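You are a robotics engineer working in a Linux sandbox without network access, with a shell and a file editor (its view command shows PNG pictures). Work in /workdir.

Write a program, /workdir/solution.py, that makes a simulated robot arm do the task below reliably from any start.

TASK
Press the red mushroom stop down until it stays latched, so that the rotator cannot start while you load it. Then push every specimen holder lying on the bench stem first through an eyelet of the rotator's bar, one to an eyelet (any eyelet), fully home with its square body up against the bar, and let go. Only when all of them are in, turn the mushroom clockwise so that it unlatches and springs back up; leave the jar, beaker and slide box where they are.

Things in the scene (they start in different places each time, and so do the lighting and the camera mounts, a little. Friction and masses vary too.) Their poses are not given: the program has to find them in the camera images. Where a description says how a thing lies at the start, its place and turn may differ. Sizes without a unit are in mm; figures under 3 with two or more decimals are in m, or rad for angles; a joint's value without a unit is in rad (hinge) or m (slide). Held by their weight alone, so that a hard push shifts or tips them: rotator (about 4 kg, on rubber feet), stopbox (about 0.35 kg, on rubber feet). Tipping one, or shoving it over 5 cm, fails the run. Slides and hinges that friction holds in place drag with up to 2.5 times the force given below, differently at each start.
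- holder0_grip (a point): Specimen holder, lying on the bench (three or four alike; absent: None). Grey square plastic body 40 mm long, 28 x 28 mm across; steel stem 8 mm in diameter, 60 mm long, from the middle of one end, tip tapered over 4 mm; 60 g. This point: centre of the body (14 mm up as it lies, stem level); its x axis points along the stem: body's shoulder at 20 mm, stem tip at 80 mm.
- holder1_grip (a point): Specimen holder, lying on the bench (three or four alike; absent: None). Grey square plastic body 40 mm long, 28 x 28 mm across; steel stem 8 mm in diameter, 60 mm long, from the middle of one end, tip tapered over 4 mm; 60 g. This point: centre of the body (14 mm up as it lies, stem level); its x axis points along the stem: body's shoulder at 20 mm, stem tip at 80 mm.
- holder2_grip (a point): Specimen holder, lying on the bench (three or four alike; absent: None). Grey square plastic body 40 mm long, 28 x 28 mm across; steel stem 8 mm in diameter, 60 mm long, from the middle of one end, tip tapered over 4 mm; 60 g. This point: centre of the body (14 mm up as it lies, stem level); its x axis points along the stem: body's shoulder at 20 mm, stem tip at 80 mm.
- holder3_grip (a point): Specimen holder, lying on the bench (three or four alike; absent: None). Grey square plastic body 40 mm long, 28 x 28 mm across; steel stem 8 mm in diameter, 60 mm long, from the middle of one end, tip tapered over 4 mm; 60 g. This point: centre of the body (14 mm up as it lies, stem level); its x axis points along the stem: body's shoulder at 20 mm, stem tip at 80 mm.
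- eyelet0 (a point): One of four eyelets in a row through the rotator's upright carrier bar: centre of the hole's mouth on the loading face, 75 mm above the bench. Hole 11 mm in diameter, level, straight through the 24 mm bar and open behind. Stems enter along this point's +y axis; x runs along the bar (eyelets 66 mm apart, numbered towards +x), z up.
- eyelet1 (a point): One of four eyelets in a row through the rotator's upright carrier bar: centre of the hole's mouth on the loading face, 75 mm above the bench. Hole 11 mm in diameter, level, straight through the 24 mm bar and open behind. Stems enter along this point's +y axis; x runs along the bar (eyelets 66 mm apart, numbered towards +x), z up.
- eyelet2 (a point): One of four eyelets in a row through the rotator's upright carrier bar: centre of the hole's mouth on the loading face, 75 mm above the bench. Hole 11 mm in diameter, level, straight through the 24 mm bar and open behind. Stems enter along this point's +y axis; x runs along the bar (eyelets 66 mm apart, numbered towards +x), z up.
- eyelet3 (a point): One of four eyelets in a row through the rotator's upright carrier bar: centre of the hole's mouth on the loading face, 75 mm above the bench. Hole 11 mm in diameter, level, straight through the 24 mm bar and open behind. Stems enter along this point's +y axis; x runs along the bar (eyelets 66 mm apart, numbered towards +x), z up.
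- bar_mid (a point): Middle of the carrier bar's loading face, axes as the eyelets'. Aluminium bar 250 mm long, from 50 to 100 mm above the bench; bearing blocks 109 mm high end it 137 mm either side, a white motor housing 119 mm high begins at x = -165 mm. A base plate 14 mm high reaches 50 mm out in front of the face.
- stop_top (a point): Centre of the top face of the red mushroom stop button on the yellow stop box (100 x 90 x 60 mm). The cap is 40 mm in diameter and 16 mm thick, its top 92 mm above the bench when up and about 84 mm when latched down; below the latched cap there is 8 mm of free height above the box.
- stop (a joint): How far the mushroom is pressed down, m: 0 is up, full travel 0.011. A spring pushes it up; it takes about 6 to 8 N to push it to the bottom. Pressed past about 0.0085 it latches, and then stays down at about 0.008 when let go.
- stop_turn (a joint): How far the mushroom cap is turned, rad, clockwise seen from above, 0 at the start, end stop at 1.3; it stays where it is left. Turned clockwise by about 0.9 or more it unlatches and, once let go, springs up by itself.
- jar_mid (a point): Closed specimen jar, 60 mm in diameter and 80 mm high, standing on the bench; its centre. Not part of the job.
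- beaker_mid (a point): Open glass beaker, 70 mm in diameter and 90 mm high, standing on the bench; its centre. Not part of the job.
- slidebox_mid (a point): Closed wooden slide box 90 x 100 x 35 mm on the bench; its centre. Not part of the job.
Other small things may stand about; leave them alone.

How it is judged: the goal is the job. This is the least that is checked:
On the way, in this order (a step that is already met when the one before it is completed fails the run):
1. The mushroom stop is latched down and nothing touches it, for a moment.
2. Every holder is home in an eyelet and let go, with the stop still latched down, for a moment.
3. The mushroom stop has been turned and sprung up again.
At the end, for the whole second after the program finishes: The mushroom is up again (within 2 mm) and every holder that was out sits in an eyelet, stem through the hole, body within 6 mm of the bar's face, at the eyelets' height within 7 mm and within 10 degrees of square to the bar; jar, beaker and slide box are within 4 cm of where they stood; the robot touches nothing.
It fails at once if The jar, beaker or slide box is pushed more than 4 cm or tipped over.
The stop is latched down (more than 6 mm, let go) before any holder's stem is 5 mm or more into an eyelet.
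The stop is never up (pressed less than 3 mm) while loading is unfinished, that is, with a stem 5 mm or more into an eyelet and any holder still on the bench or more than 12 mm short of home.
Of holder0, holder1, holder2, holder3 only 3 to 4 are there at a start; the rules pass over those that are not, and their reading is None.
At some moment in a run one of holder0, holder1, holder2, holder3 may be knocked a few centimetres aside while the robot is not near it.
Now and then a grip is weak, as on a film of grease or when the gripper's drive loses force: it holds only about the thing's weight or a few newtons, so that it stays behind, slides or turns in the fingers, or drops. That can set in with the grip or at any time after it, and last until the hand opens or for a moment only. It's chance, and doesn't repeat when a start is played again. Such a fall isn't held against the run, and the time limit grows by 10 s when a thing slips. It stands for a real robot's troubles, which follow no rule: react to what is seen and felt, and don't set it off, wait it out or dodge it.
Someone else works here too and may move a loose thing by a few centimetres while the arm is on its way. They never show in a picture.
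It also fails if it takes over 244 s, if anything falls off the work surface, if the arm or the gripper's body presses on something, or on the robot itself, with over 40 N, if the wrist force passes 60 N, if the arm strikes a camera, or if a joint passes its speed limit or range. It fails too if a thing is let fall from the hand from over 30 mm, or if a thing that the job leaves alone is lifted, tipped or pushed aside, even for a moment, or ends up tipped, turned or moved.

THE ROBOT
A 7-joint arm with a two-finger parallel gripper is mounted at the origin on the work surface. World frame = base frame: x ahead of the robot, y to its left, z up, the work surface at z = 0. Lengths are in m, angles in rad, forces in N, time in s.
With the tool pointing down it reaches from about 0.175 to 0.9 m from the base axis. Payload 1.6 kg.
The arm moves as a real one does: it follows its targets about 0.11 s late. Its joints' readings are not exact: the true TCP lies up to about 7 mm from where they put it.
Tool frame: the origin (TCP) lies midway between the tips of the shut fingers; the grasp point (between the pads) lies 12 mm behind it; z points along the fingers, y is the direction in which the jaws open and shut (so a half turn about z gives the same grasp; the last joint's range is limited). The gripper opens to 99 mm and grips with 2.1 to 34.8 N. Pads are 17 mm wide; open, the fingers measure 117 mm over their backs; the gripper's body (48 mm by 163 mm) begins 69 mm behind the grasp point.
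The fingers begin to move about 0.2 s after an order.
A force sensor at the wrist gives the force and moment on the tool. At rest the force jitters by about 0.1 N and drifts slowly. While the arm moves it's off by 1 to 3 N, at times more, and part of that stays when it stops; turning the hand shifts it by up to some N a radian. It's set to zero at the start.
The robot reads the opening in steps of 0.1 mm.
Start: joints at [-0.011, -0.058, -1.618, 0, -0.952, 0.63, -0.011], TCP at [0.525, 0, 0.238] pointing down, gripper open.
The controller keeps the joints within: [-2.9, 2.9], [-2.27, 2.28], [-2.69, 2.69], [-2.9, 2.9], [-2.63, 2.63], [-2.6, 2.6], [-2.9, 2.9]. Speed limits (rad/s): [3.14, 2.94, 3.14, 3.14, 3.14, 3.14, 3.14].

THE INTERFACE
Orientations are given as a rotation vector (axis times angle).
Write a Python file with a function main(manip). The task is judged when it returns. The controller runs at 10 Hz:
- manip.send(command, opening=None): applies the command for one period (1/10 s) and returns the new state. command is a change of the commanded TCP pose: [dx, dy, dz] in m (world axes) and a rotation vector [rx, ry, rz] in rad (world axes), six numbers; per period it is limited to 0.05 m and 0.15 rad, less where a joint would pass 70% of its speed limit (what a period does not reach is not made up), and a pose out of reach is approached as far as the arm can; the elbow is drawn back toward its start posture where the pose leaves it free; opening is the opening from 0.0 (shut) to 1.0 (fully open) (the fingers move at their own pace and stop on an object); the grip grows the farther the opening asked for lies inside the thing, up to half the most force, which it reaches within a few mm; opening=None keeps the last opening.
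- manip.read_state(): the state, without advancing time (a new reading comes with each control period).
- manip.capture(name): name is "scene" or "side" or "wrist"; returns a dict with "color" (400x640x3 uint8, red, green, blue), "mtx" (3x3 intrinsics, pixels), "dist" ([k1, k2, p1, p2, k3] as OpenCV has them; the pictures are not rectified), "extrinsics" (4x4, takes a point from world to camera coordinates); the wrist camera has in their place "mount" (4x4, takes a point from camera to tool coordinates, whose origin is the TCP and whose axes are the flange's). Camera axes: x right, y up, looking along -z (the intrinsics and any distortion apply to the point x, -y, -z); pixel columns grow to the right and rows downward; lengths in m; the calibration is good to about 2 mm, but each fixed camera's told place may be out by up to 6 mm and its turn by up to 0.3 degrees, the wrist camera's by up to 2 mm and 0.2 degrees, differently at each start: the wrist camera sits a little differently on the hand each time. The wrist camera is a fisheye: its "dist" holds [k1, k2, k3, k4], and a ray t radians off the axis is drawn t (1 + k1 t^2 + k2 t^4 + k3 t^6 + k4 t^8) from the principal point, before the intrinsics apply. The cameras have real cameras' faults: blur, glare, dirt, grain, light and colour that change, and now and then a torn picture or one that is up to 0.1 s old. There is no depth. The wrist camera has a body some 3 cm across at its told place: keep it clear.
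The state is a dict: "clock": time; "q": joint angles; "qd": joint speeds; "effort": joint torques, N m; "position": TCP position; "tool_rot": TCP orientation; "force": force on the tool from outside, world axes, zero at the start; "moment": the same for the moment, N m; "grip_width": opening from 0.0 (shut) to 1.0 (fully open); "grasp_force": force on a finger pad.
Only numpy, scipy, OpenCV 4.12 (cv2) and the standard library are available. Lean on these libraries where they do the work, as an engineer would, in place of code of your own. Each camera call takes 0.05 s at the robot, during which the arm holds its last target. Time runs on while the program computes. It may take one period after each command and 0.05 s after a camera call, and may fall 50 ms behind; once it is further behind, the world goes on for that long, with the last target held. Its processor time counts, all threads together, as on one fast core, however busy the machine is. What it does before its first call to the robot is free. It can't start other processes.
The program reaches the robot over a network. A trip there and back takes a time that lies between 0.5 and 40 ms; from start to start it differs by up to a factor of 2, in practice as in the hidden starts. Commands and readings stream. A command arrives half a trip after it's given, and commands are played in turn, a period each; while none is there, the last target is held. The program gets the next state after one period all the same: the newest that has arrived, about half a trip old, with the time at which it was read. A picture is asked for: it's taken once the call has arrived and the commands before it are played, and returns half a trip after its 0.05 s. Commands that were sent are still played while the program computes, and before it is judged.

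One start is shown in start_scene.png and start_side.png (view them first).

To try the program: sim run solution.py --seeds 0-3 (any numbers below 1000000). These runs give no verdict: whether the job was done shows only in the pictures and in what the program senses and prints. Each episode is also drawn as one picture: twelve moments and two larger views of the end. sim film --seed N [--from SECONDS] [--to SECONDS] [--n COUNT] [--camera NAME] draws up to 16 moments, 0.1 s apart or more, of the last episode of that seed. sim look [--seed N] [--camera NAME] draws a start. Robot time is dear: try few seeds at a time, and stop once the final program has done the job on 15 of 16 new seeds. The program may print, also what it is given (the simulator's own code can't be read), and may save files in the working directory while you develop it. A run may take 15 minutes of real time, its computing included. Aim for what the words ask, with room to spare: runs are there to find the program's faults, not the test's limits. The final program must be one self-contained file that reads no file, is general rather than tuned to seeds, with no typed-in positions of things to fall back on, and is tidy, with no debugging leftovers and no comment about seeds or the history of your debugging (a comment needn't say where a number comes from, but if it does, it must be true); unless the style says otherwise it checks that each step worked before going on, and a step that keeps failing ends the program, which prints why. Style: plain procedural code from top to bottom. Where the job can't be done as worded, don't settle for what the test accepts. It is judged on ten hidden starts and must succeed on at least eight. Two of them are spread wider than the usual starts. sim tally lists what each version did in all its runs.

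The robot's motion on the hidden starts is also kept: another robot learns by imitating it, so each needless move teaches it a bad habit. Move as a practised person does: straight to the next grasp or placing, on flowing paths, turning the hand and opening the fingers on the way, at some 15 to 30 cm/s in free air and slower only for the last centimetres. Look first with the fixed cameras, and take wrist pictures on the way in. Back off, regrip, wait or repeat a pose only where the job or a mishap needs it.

View /workdir/start_scene.png

View /workdir/start_side.png

```bash
cd /workdir; ls -la; sim --help; sim run --help; sim look --help; sim film --help; nproc; python3 -c "import cv2,scipy,numpy;print(cv2.__version__,scipy.__version__,numpy.__version__)"; pip list 2>/dev/null
```

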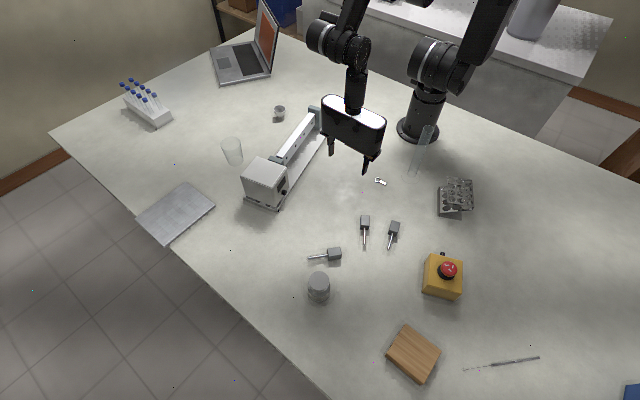

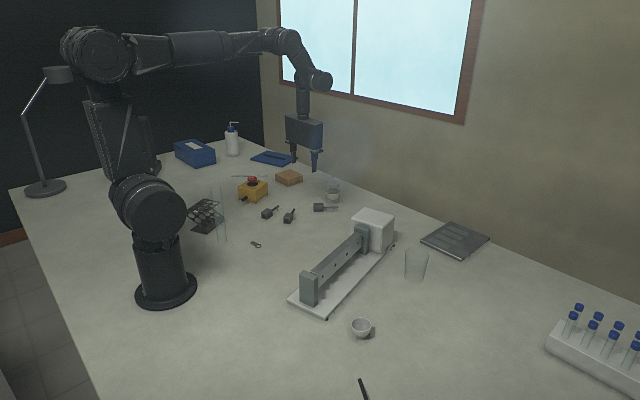

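```text
total 720
drwxr-xr-x  3 agent agent   4096 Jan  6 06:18 .
drwxr-xr-x 23 root  root    4096 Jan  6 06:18 ..
drwxr-xr-x  2 agent agent   4096 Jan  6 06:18 pics
-rw-r--r--  1 agent agent 376878 Jan  1  1970 start_scene.png
-rw-r--r--  1 agent agent 340988 Jan  1  1970 start_side.png
usage: sim [-h] {run,look,film,tally} ...

positional arguments:
  {run,look,film,tally}

options:
  -h, --help            show this help message and exit
usage: sim run [-h] [--seeds SEEDS] [--film] program

positional arguments:
  program

options:
  -h, --help     show this help message and exit
  --seeds SEEDS
  --film
usage: sim look [-h] [--seed SEED] [--camera CAMERA]

options:
  -h, --help       show this help message and exit
  --seed SEED
  --camera CAMERA
usage: sim film [-h] [--seed SEED] [--from START] [--to STOP] [--n N]
                [--camera CAMERA]

options:
  -h, --help       show this help message and exit
  --seed SEED
  --from START
  --to STOP
  --n N
  --camera CAMERA
4
4.12.0 1.16.1 2.3.5
```

```bash
cd /workdir; mkdir -p d; cat > grab.py <<'E'
import numpy as np, pickle, time, os
def main(manip):
    s=manip.read_state()
    d={'s':s}
    for n in ('scene','side','wrist'):
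        d[n]=[manip.capture(n) for _ in range(3)]
    k=len([f for f in os.listdir('d') if f.startswith('g')])
    import hashlib
    h=hashlib.md5(np.asarray(d['scene'][0]['extrinsics']).tobytes()).hexdigest()[:6]
    pickle.dump(d,open(f'd/g_{h}.pkl','wb'))
    np.set_printoptions(precision=4,suppress=True)
    print(h,os.getcwd(),s)
    for n in ('scene','side','wrist'):
        print(n,{k:v for k,v in d[n][0].items() if k!='color'})
E
time sim run grab.py --seeds 0-1; sim look --seed 1 --camera wrist; ls pics d
```

```text
seed 0: ran (1.76 s)
  peaks (forces smoothed over 0.04 s; joint_speed as a share of its limit): {'wrist_N': 0.01, 'joint_speed': 0.0}
  printed:
    edcae6 /workdir {'clock': 0.0, 'q': array([-0.0113, -0.0576, -1.6185,  0.0001, -0.952 ,  0.6298, -0.0113]), 'qd': array([-0.0038, -0.0016, -0.0035, -0.0001,  0.0023,  0.0061,  0.0005]), 'effort': array([ -0.018 , -20.3461,  21.1179,  -0.527 ,   1.5114,  -0.0084,
             0.0174]), 'position': array([0.5246, 0.    , 0.238 ]), 'tool_rot': array([-0.    , -3.1405, -0.0001]), 'force': array([0., 0., 0.]), 'moment': array([-0.0023, -0.0015, -0.0035]), 'grasp_force': 0.0, 'grip_width': 0.9996569814366424}
    scene {'mtx': array([[306.4,   0. , 319.5],
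           [  0. , 306.4, 199.5],
           [  0. ,   0. ,   1. ]]), 'dist': array([0., 0., 0., 0., 0.]), 'extrinsics': array([[-0.5838,  0.8119,  0.0075,  0.3521],
           [-0.6643, -0.4829,  0.5706,  0.3111],
           [ 0.4668,  0.3281,  0.8212, -1.2666],
           [ 0.    ,  0.    ,  0.    ,  1.    ]])}
    side {'mtx': array([[386.4222,   0.    , 321.1   ],
           [  0.    , 386.5611, 199.5778],
           [  0.    ,   0.    ,   1.    ]]), 'dist': array([ 0.0087, -0.0566, -0.0003,  0.0001,  0.0376]), 'extrinsics': array([[ 0.7248, -0.6889,  0.0083, -0.4511],
           [ 0.3129,  0.3398,  0.8869, -0.2412],
           [-0.6138, -0.6402,  0.4619, -1.1071],
           [ 0.    ,  0.    ,  0.    ,  1.    ]])}
    wrist {'mtx': array([[352.8333,   0.    , 319.5   ],
           [  0.    , 353.7222, 199.5   ],
           [  0.    ,   0.    ,   1.    ]]), 'dist': array([ 0.37  ,  1.0895, -2.0858,  0.9109]), 'mount': array([[-0.0005, -0.969 , -0.2472, -0.0669],
           [-1.    ,  0.0006, -0.0005, -0.0063],
           [ 0.0006,  0.2472, -0.969 , -0.1493],
           [ 0.    ,  0.    ,  0.    ,  1.    ]])}
seed 1: ran (1.76 s)
  peaks (forces smoothed over 0.04 s; joint_speed as a share of its limit): {'wrist_N': 0.01, 'joint_speed': 0.0}
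  printed:
    376209 /workdir {'clock': 0.0, 'q': array([-0.0113, -0.0576, -1.6185,  0.0001, -0.952 ,  0.6298, -0.0113]), 'qd': array([-0.0032, -0.0002,  0.0038,  0.0032,  0.0028,  0.0032,  0.0016]), 'effort': array([ -0.0155, -20.3272,  21.127 ,  -0.5045,   1.5282,  -0.0011,
             0.0171]), 'position': array([0.5246, 0.    , 0.238 ]), 'tool_rot': array([ 0.    , -3.1405, -0.0001]), 'force': array([0., 0., 0.]), 'moment': array([ 0.0034, -0.0078,  0.0023]), 'grasp_force': 0.0, 'grip_width': 0.9996569814366424}
    scene {'mtx': array([[306.4,   0. , 319.5],
           [  0. , 306.4, 199.5],
           [  0. ,   0. ,   1. ]]), 'dist': array([0., 0., 0., 0., 0.]), 'extrinsics': array([[-0.5412,  0.8409,  0.0056,  0.3225],
           [-0.6864, -0.4456,  0.5748,  0.3337],
           [ 0.4858,  0.3072,  0.8183, -1.2407],
           [ 0.    ,  0.    ,  0.    ,  1.    ]])}
    side {'mtx': array([[386.4222,   0.    , 321.1   ],
           [  0.    , 386.5611, 199.5778],
           [  0.    ,   0.    ,   1.    ]]), 'dist': array([ 0.0087, -0.0566, -0.0003,  0.0001,  0.0376]), 'extrinsics': array([[ 0.7127, -0.7011, -0.0235, -0.4321],
           [ 0.3456,  0.3217,  0.8815, -0.2623],
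           [-0.6105, -0.6363,  0.4716, -1.1076],
           [ 0.    ,  0.    ,  0.    ,  1.    ]])}
    wrist {'mtx': array([[352.8333,   0.    , 319.5   ],
           [  0.    , 353.7222, 199.5   ],
           [  0.    ,   0.    ,   1.    ]]), 'dist': array([ 0.37  ,  1.0895, -2.0858,  0.9109]), 'mount': array([[-0.0005, -0.969 , -0.2472, -0.0669],
           [-1.    ,  0.0006, -0.0005, -0.0063],
           [ 0.0006,  0.2472, -0.969 , -0.1493],
           [ 0.    ,  0.    ,  0.    ,  1.    ]])}
2 run
picture: /workdir/pics/look_1.png
d:
g_376209.pkl
g_edcae6.pkl

pics:
look_1.png

real	0m13.276s
user	0m0.052s
sys	0m0.015s
```

```bash
cd /workdir; rm d/*; for s in $(seq 0 23); do sim run grab.py --seeds $s >/dev/null; mv d/g_*.pkl d/s$s.pkl; done; cat > mos.py <<'E'
import pickle,cv2,numpy as np
D=[pickle.load(open(f'd/s{i}.pkl','rb')) for i in range(24)]
for n in ('scene','side','wrist'):
  for k in range(2):
    im=np.vstack([np.hstack([D[k*12+r*3+c][n][0]['color'] for c in range(3)]) for r in range(4)])
    cv2.imwrite(f'pics/m_{n}{k}.png',im[...,::-1])
E
python3 mos.py
```

View /workdir/pics/m_scene0.png

View /workdir/pics/m_side0.png

View /workdir/pics/m_wrist0.png

View /workdir/pics/m_scene1.png

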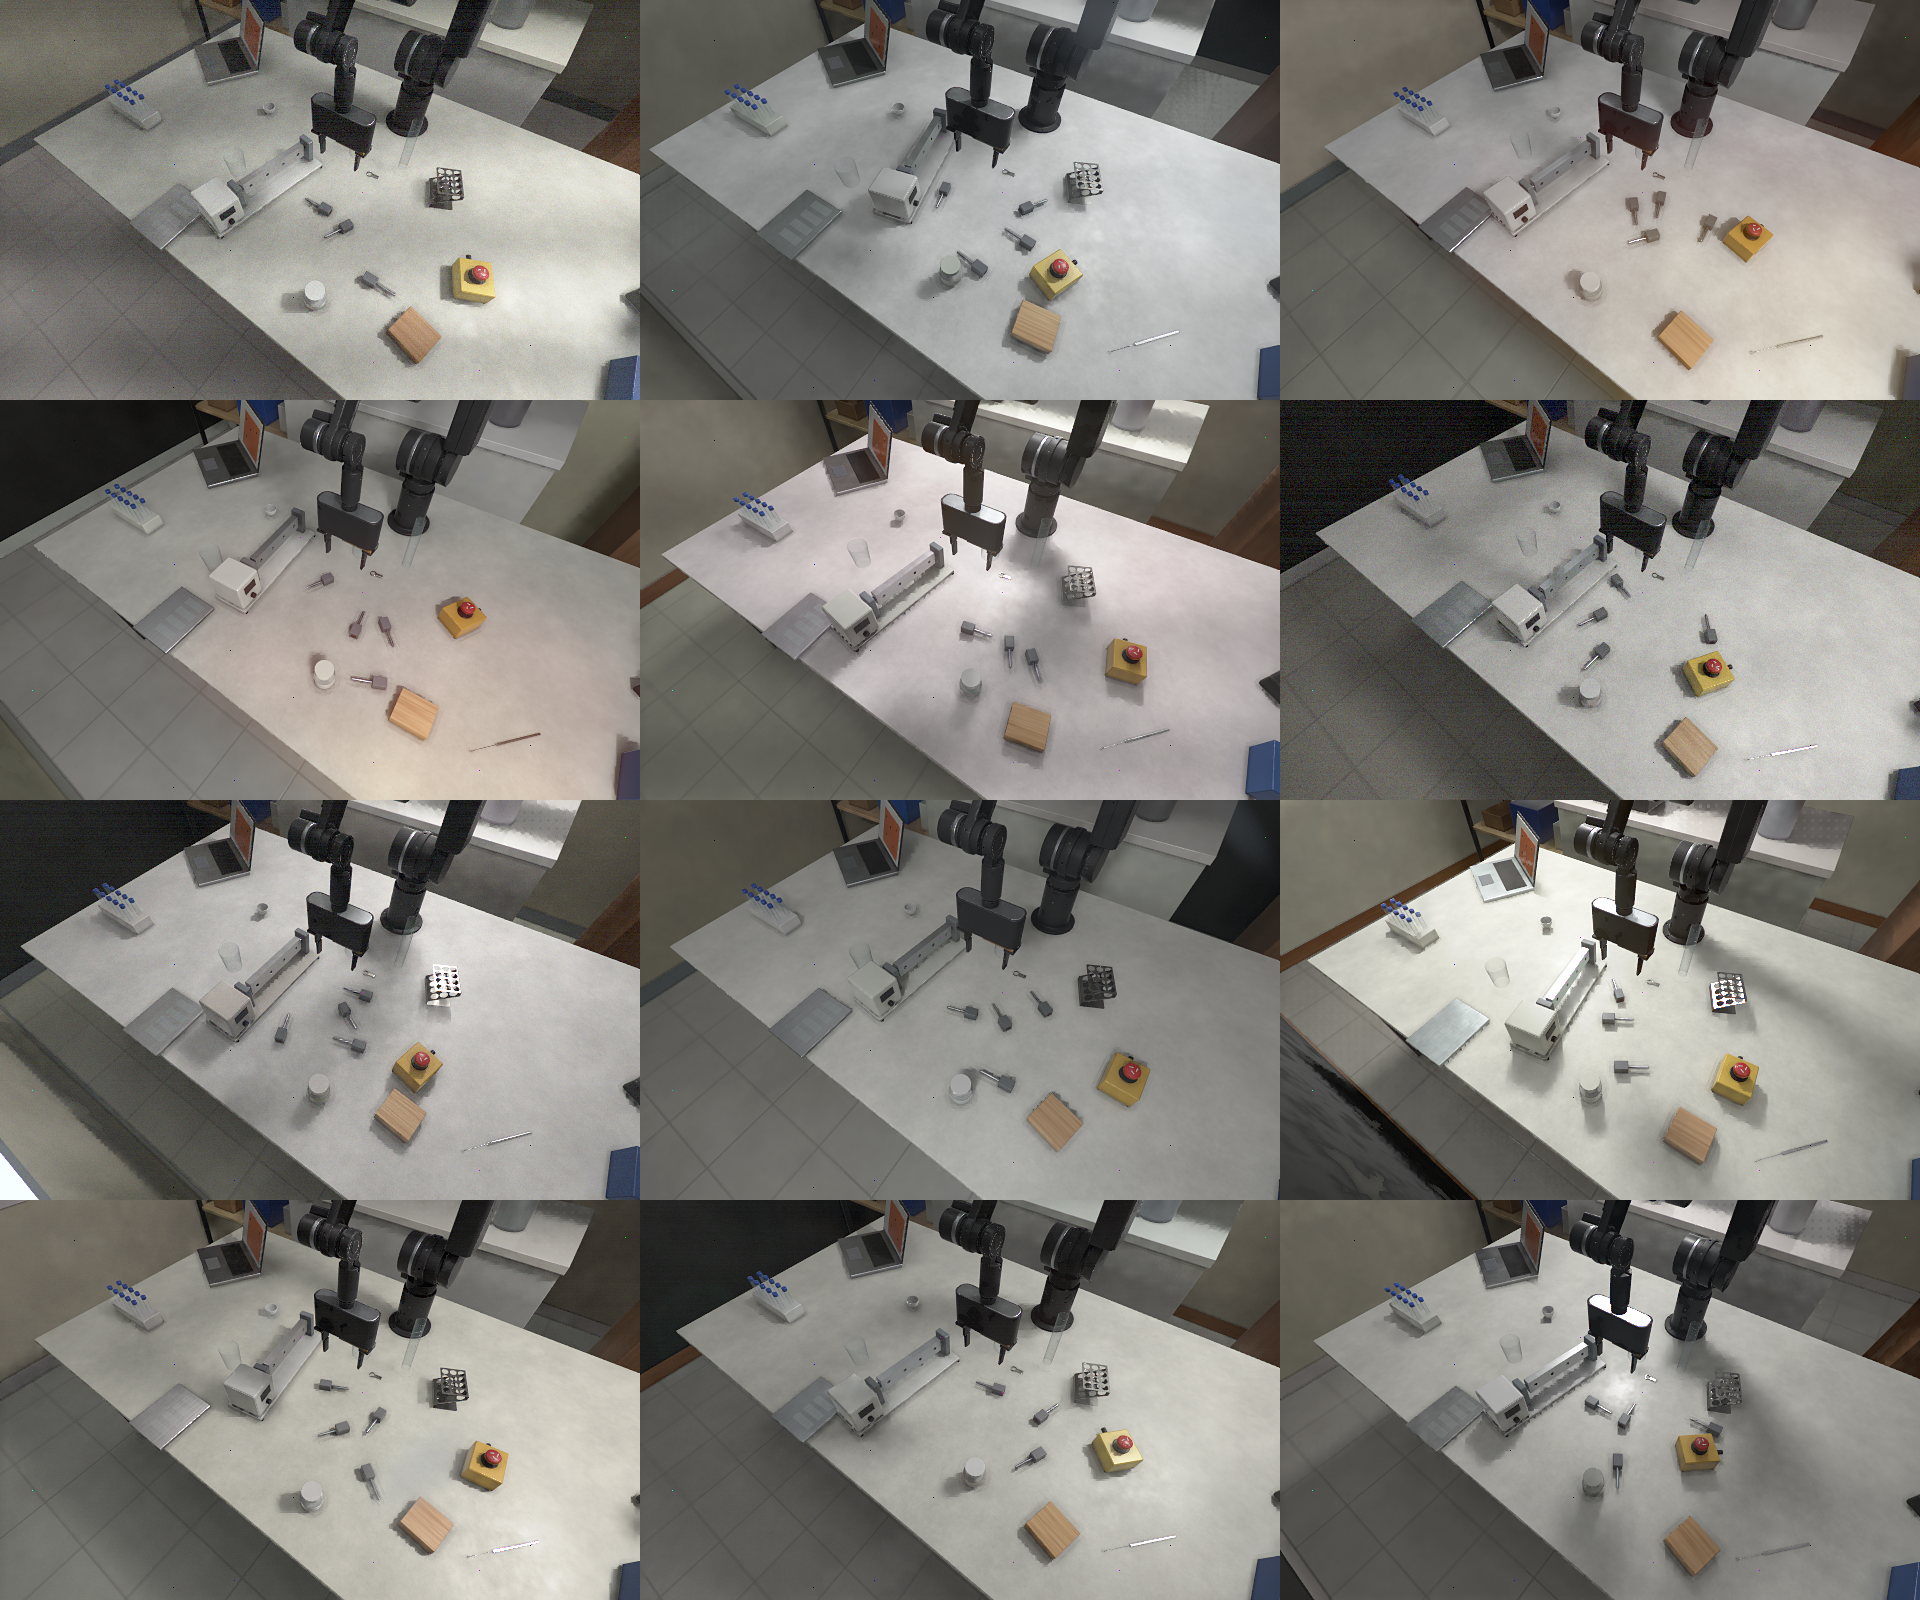

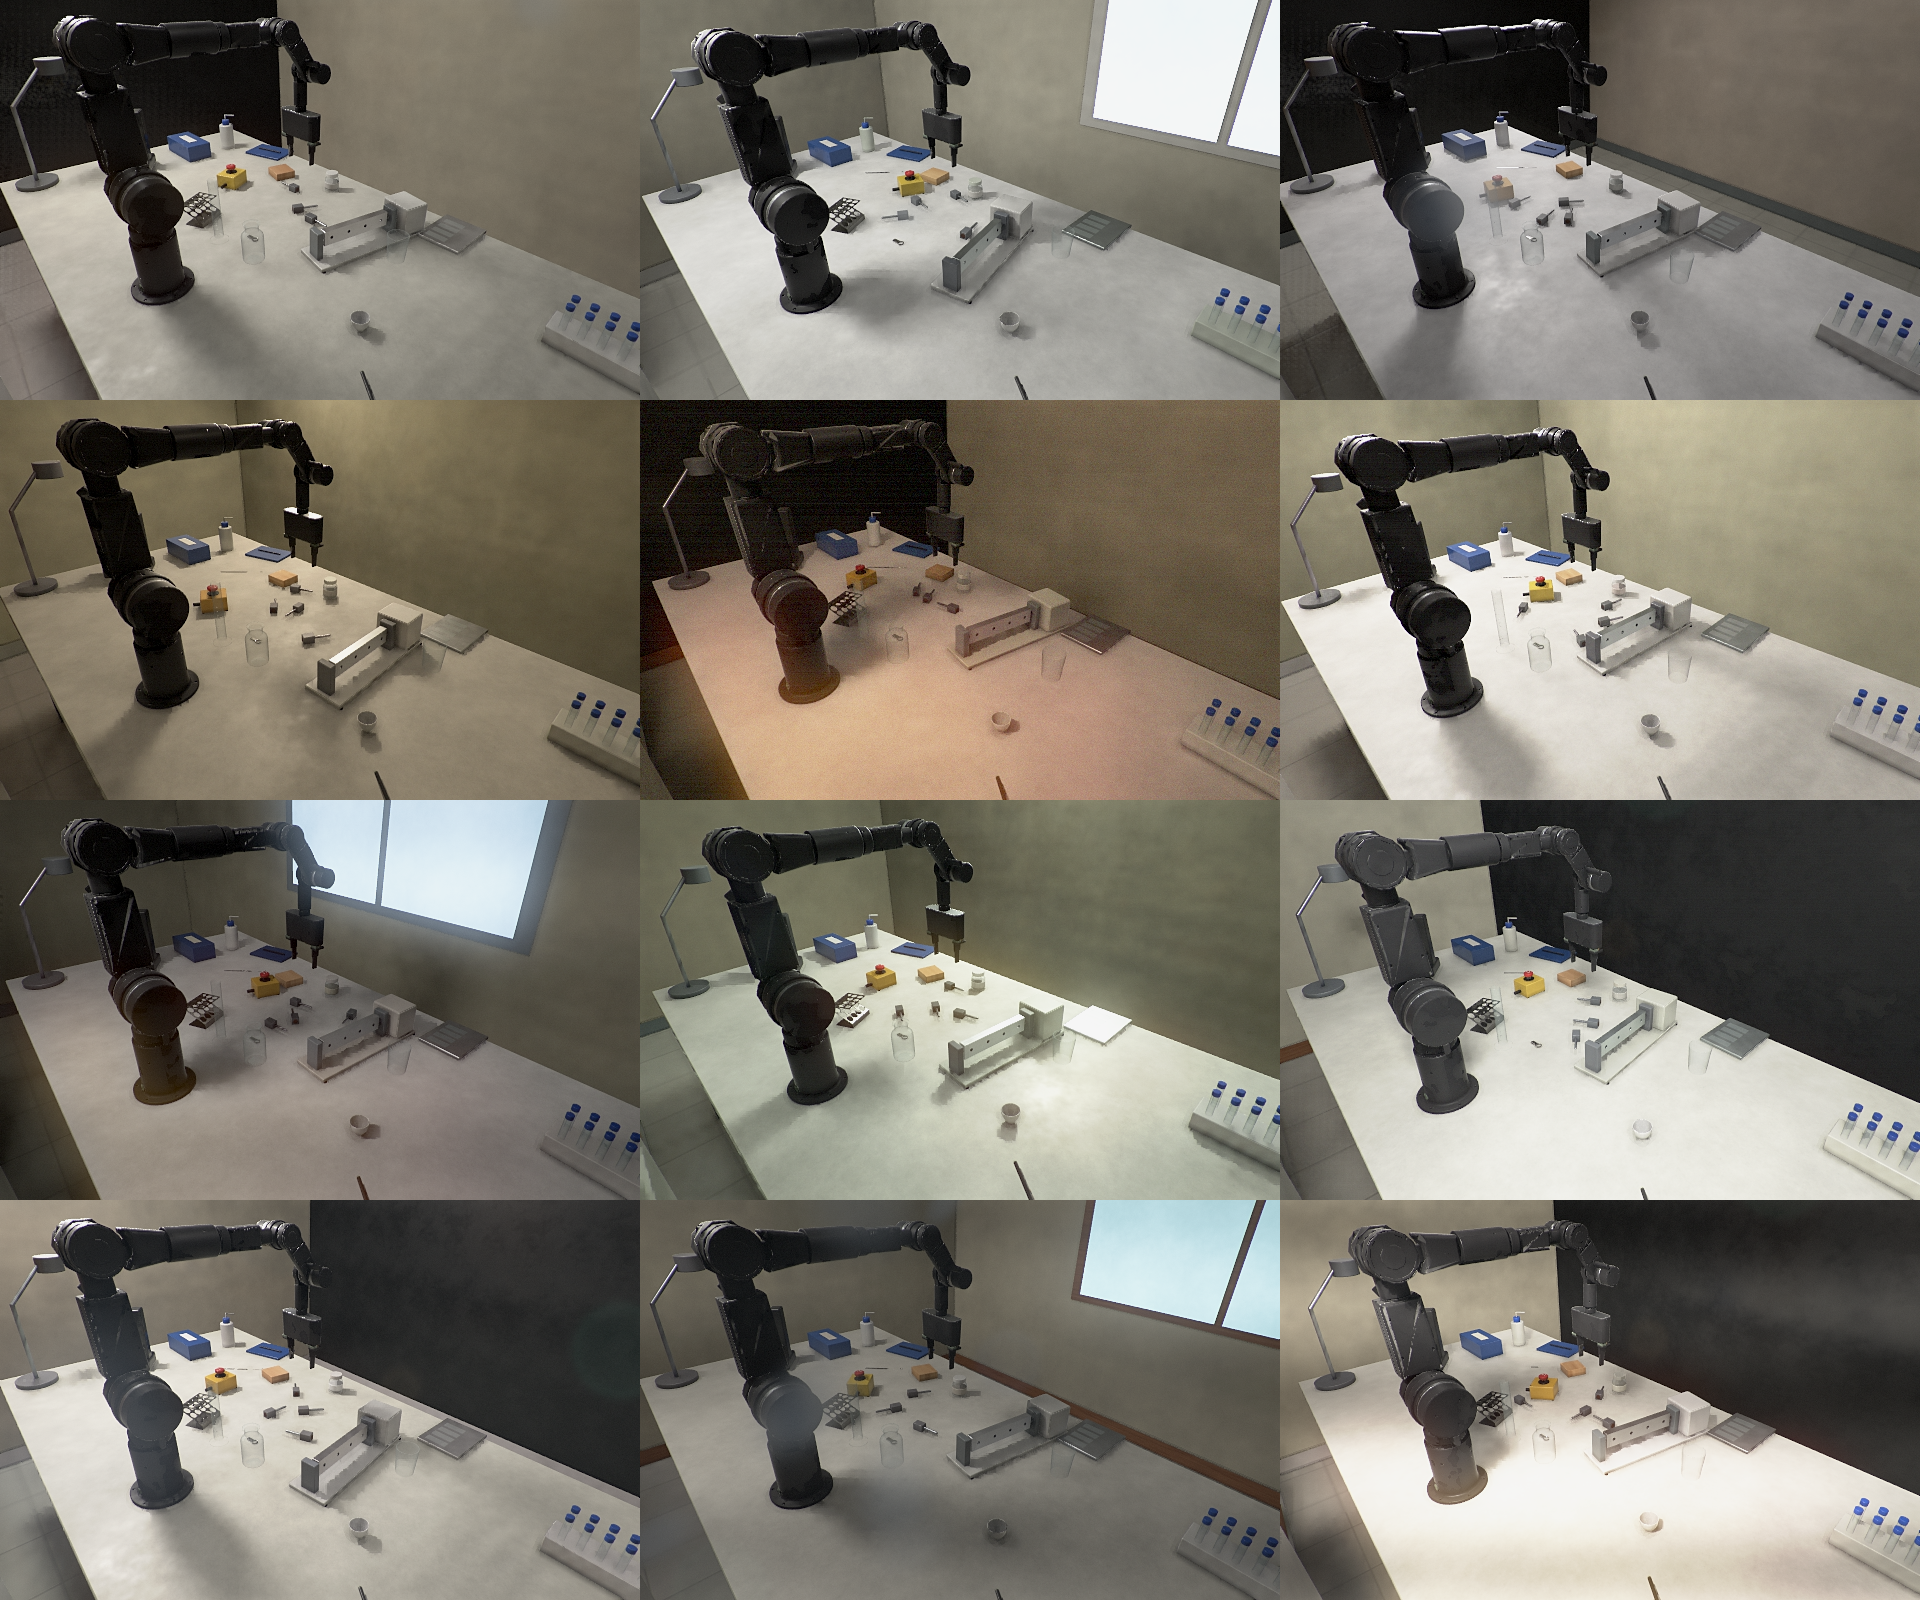

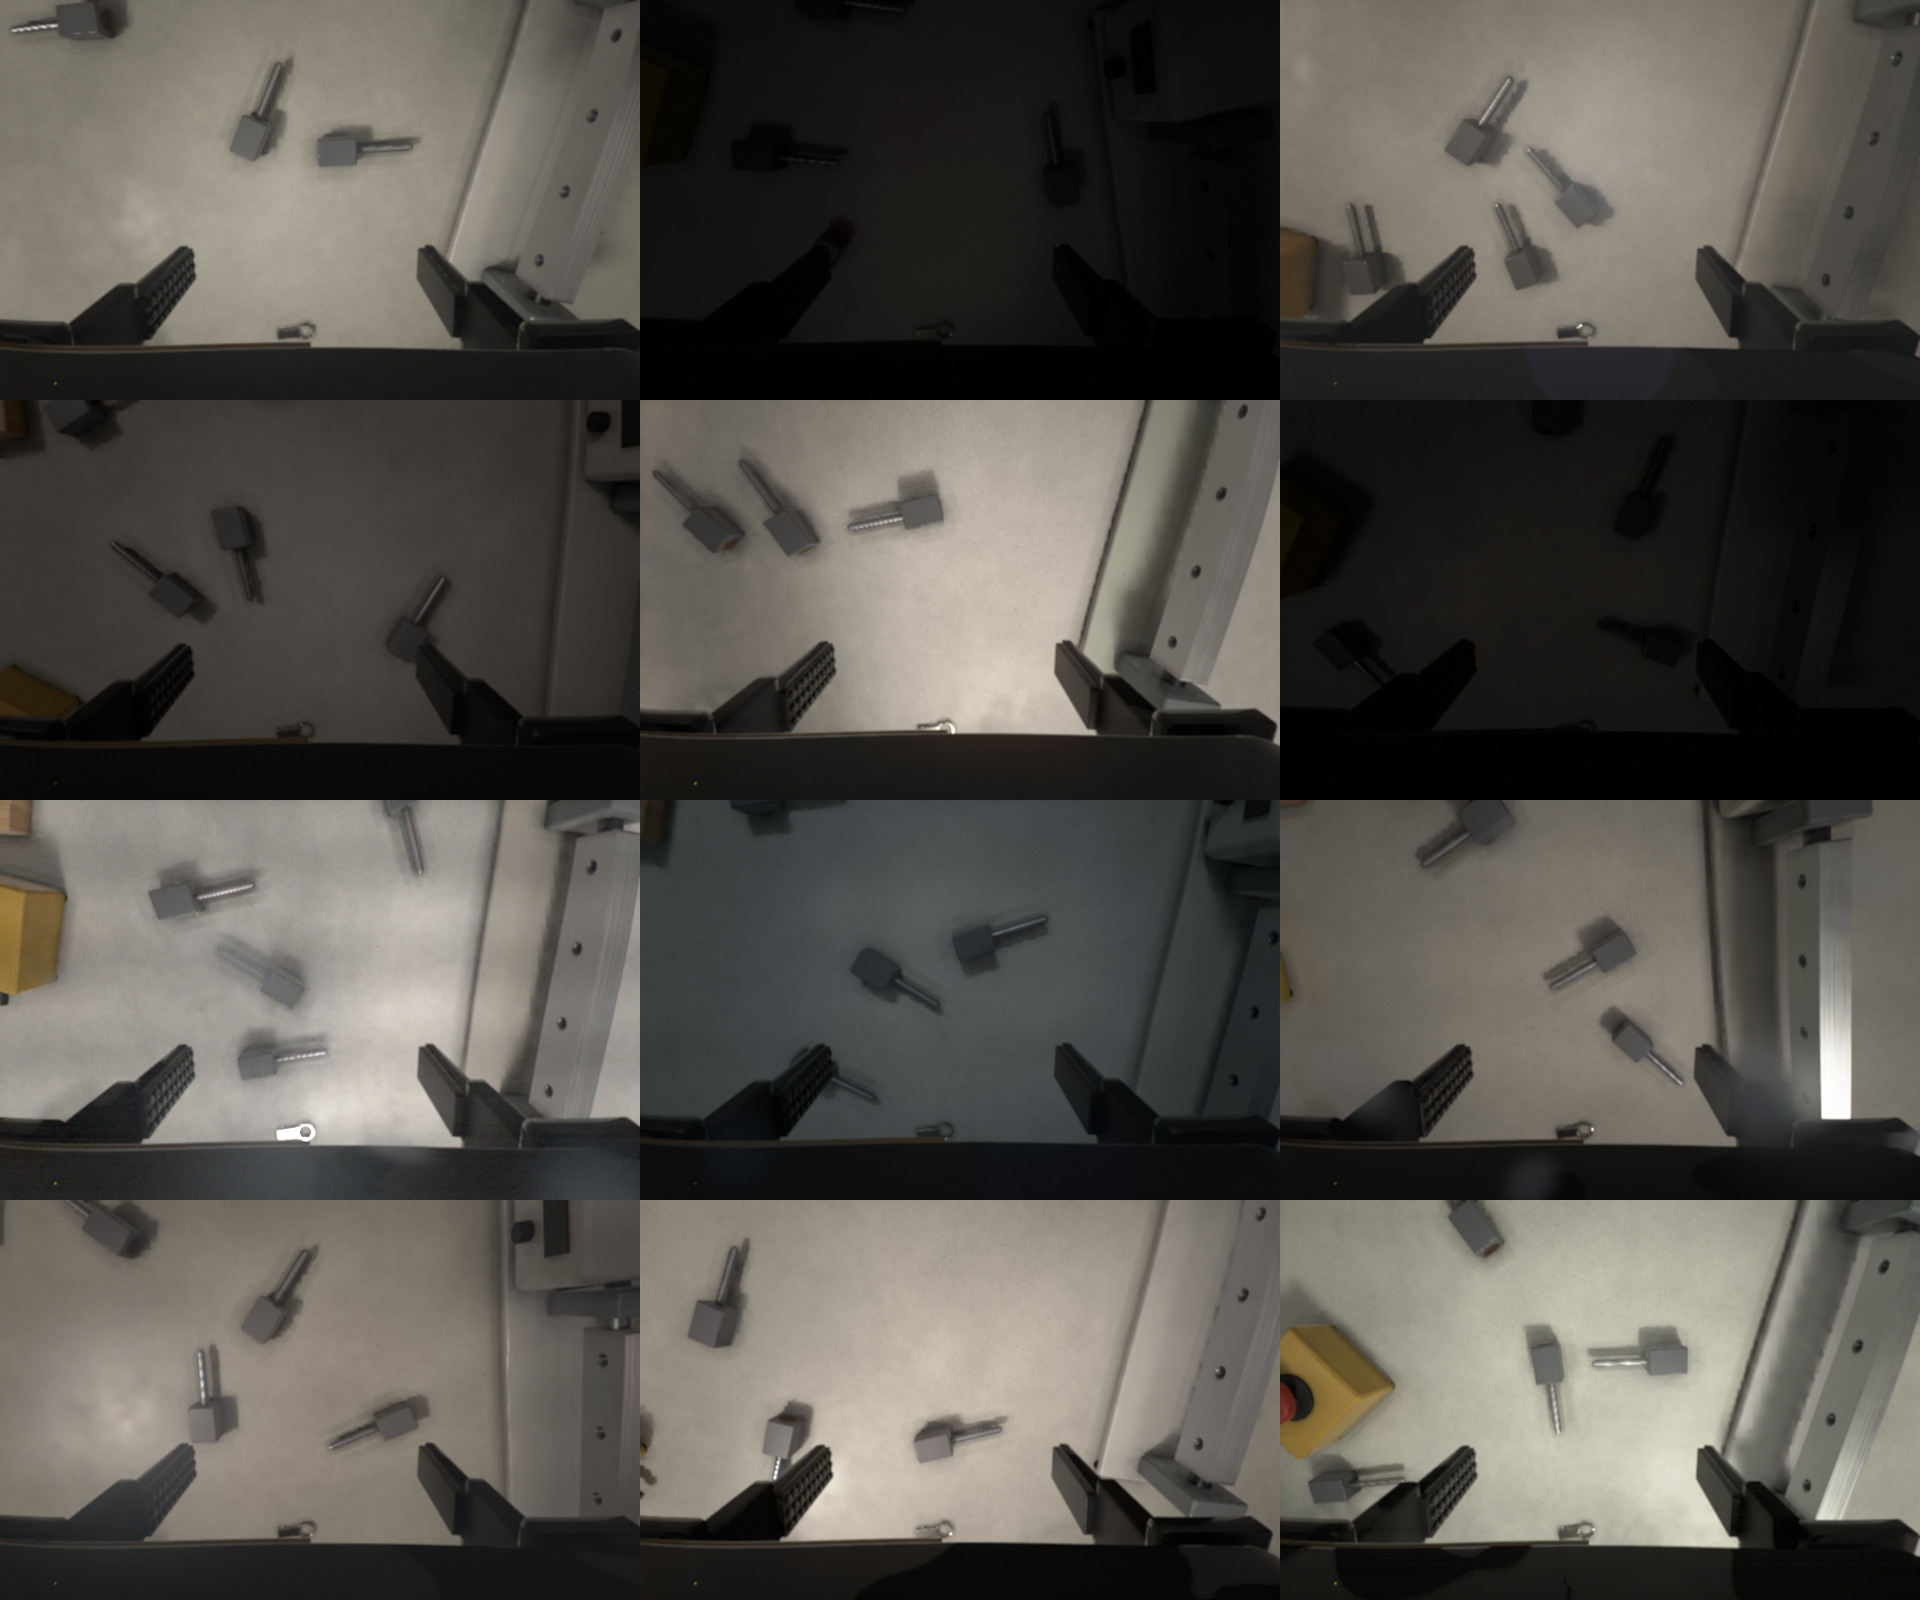

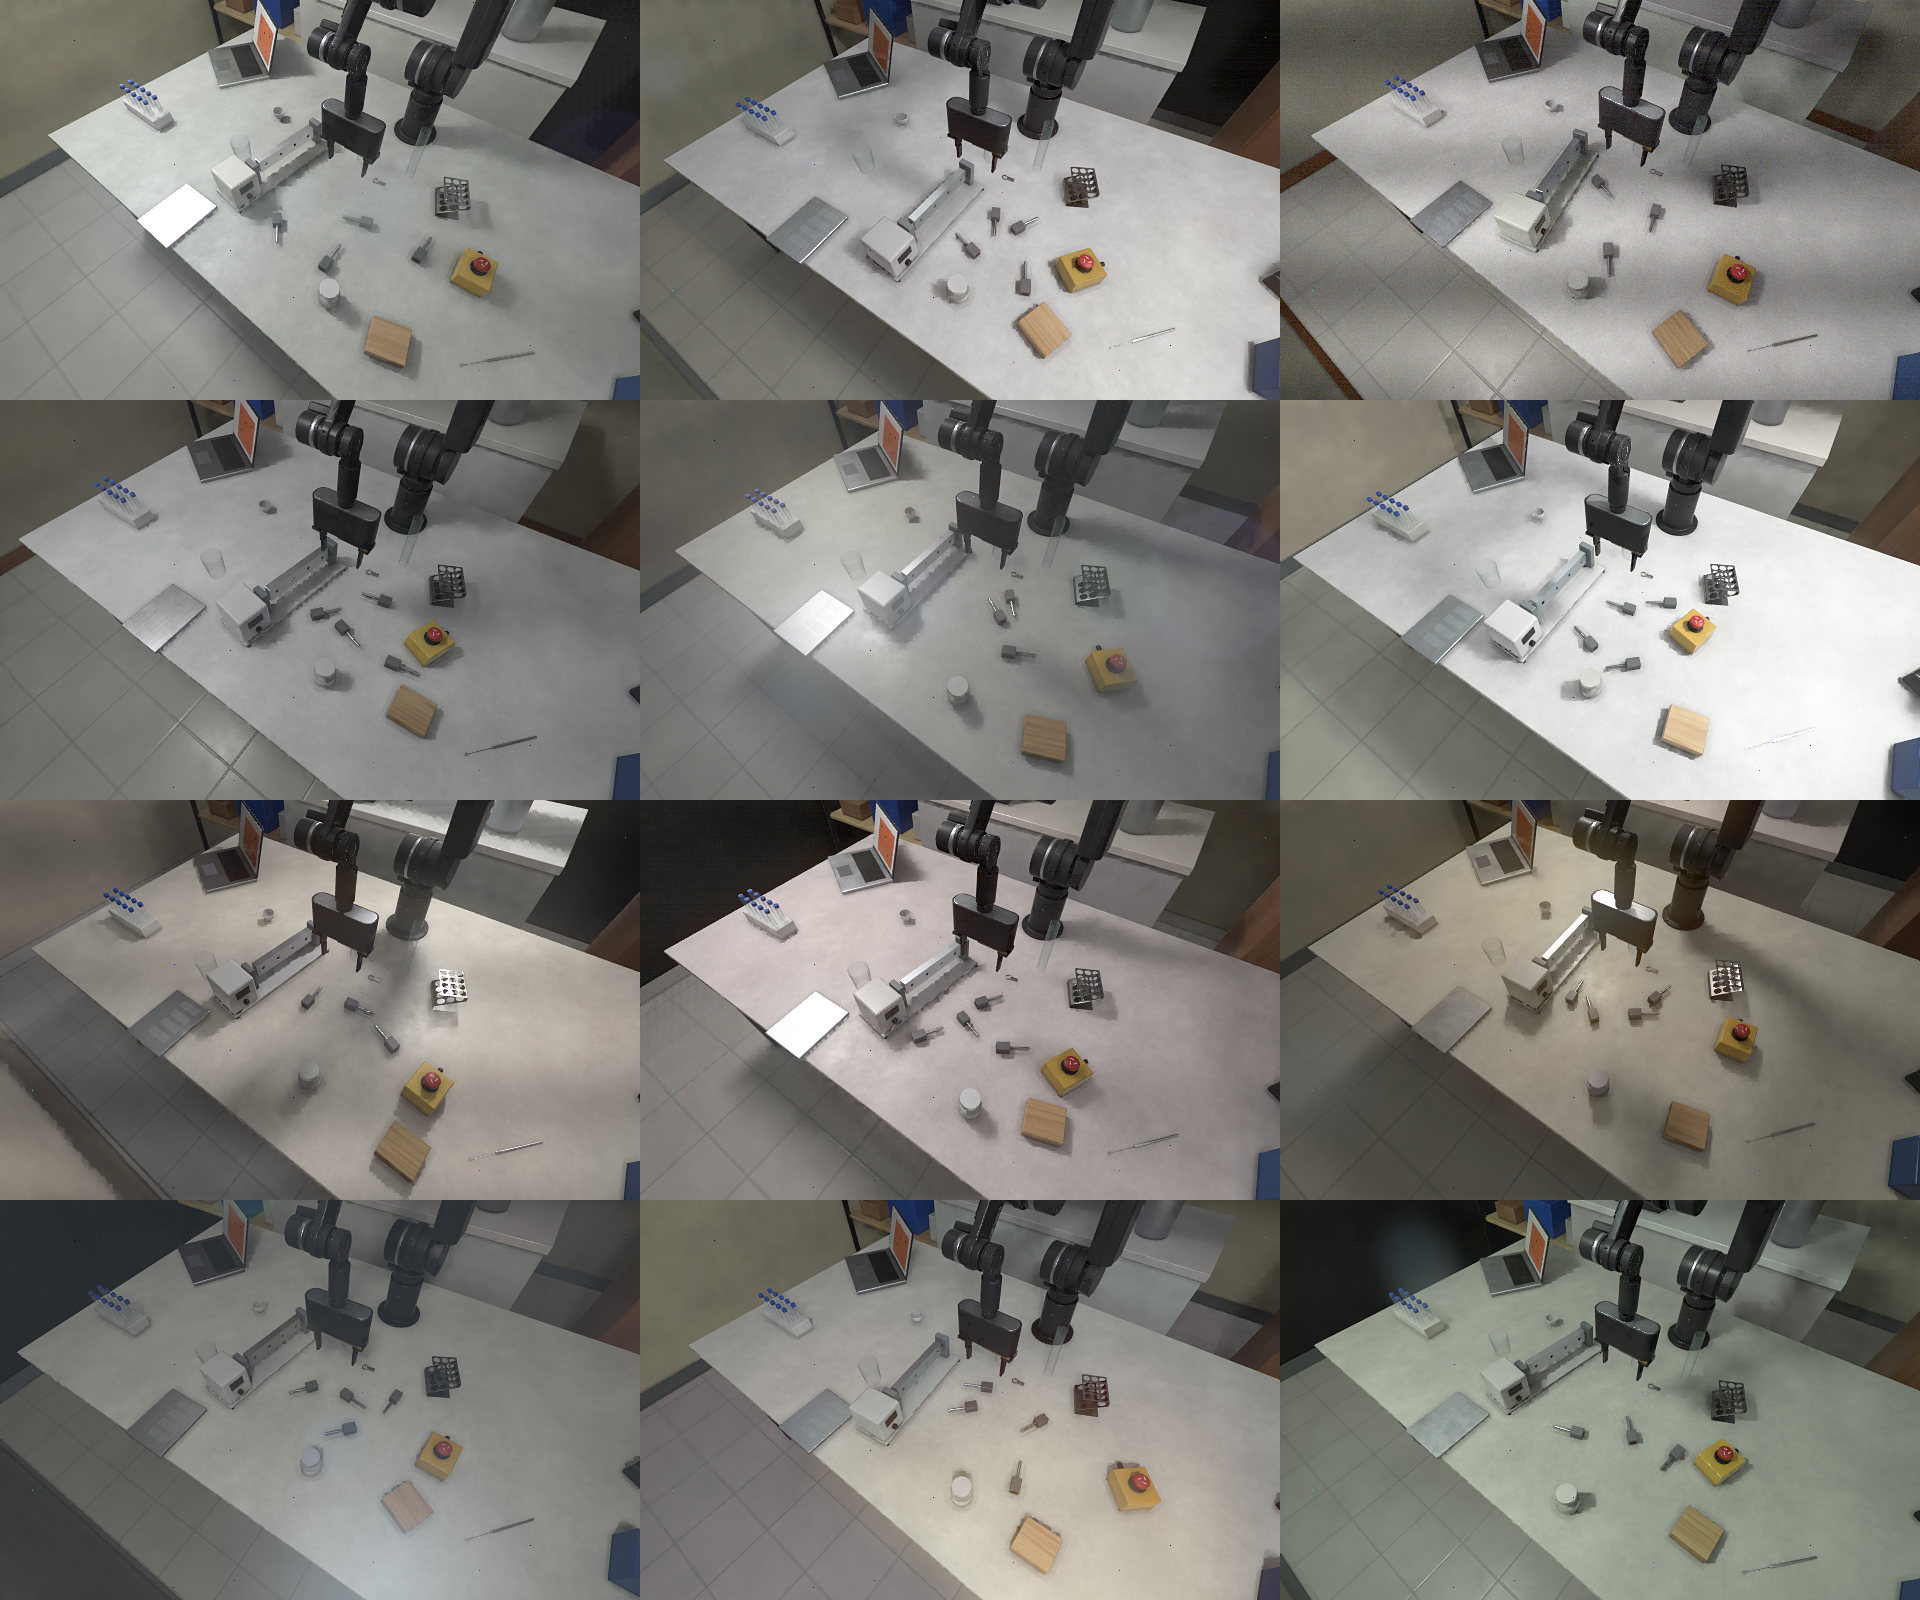

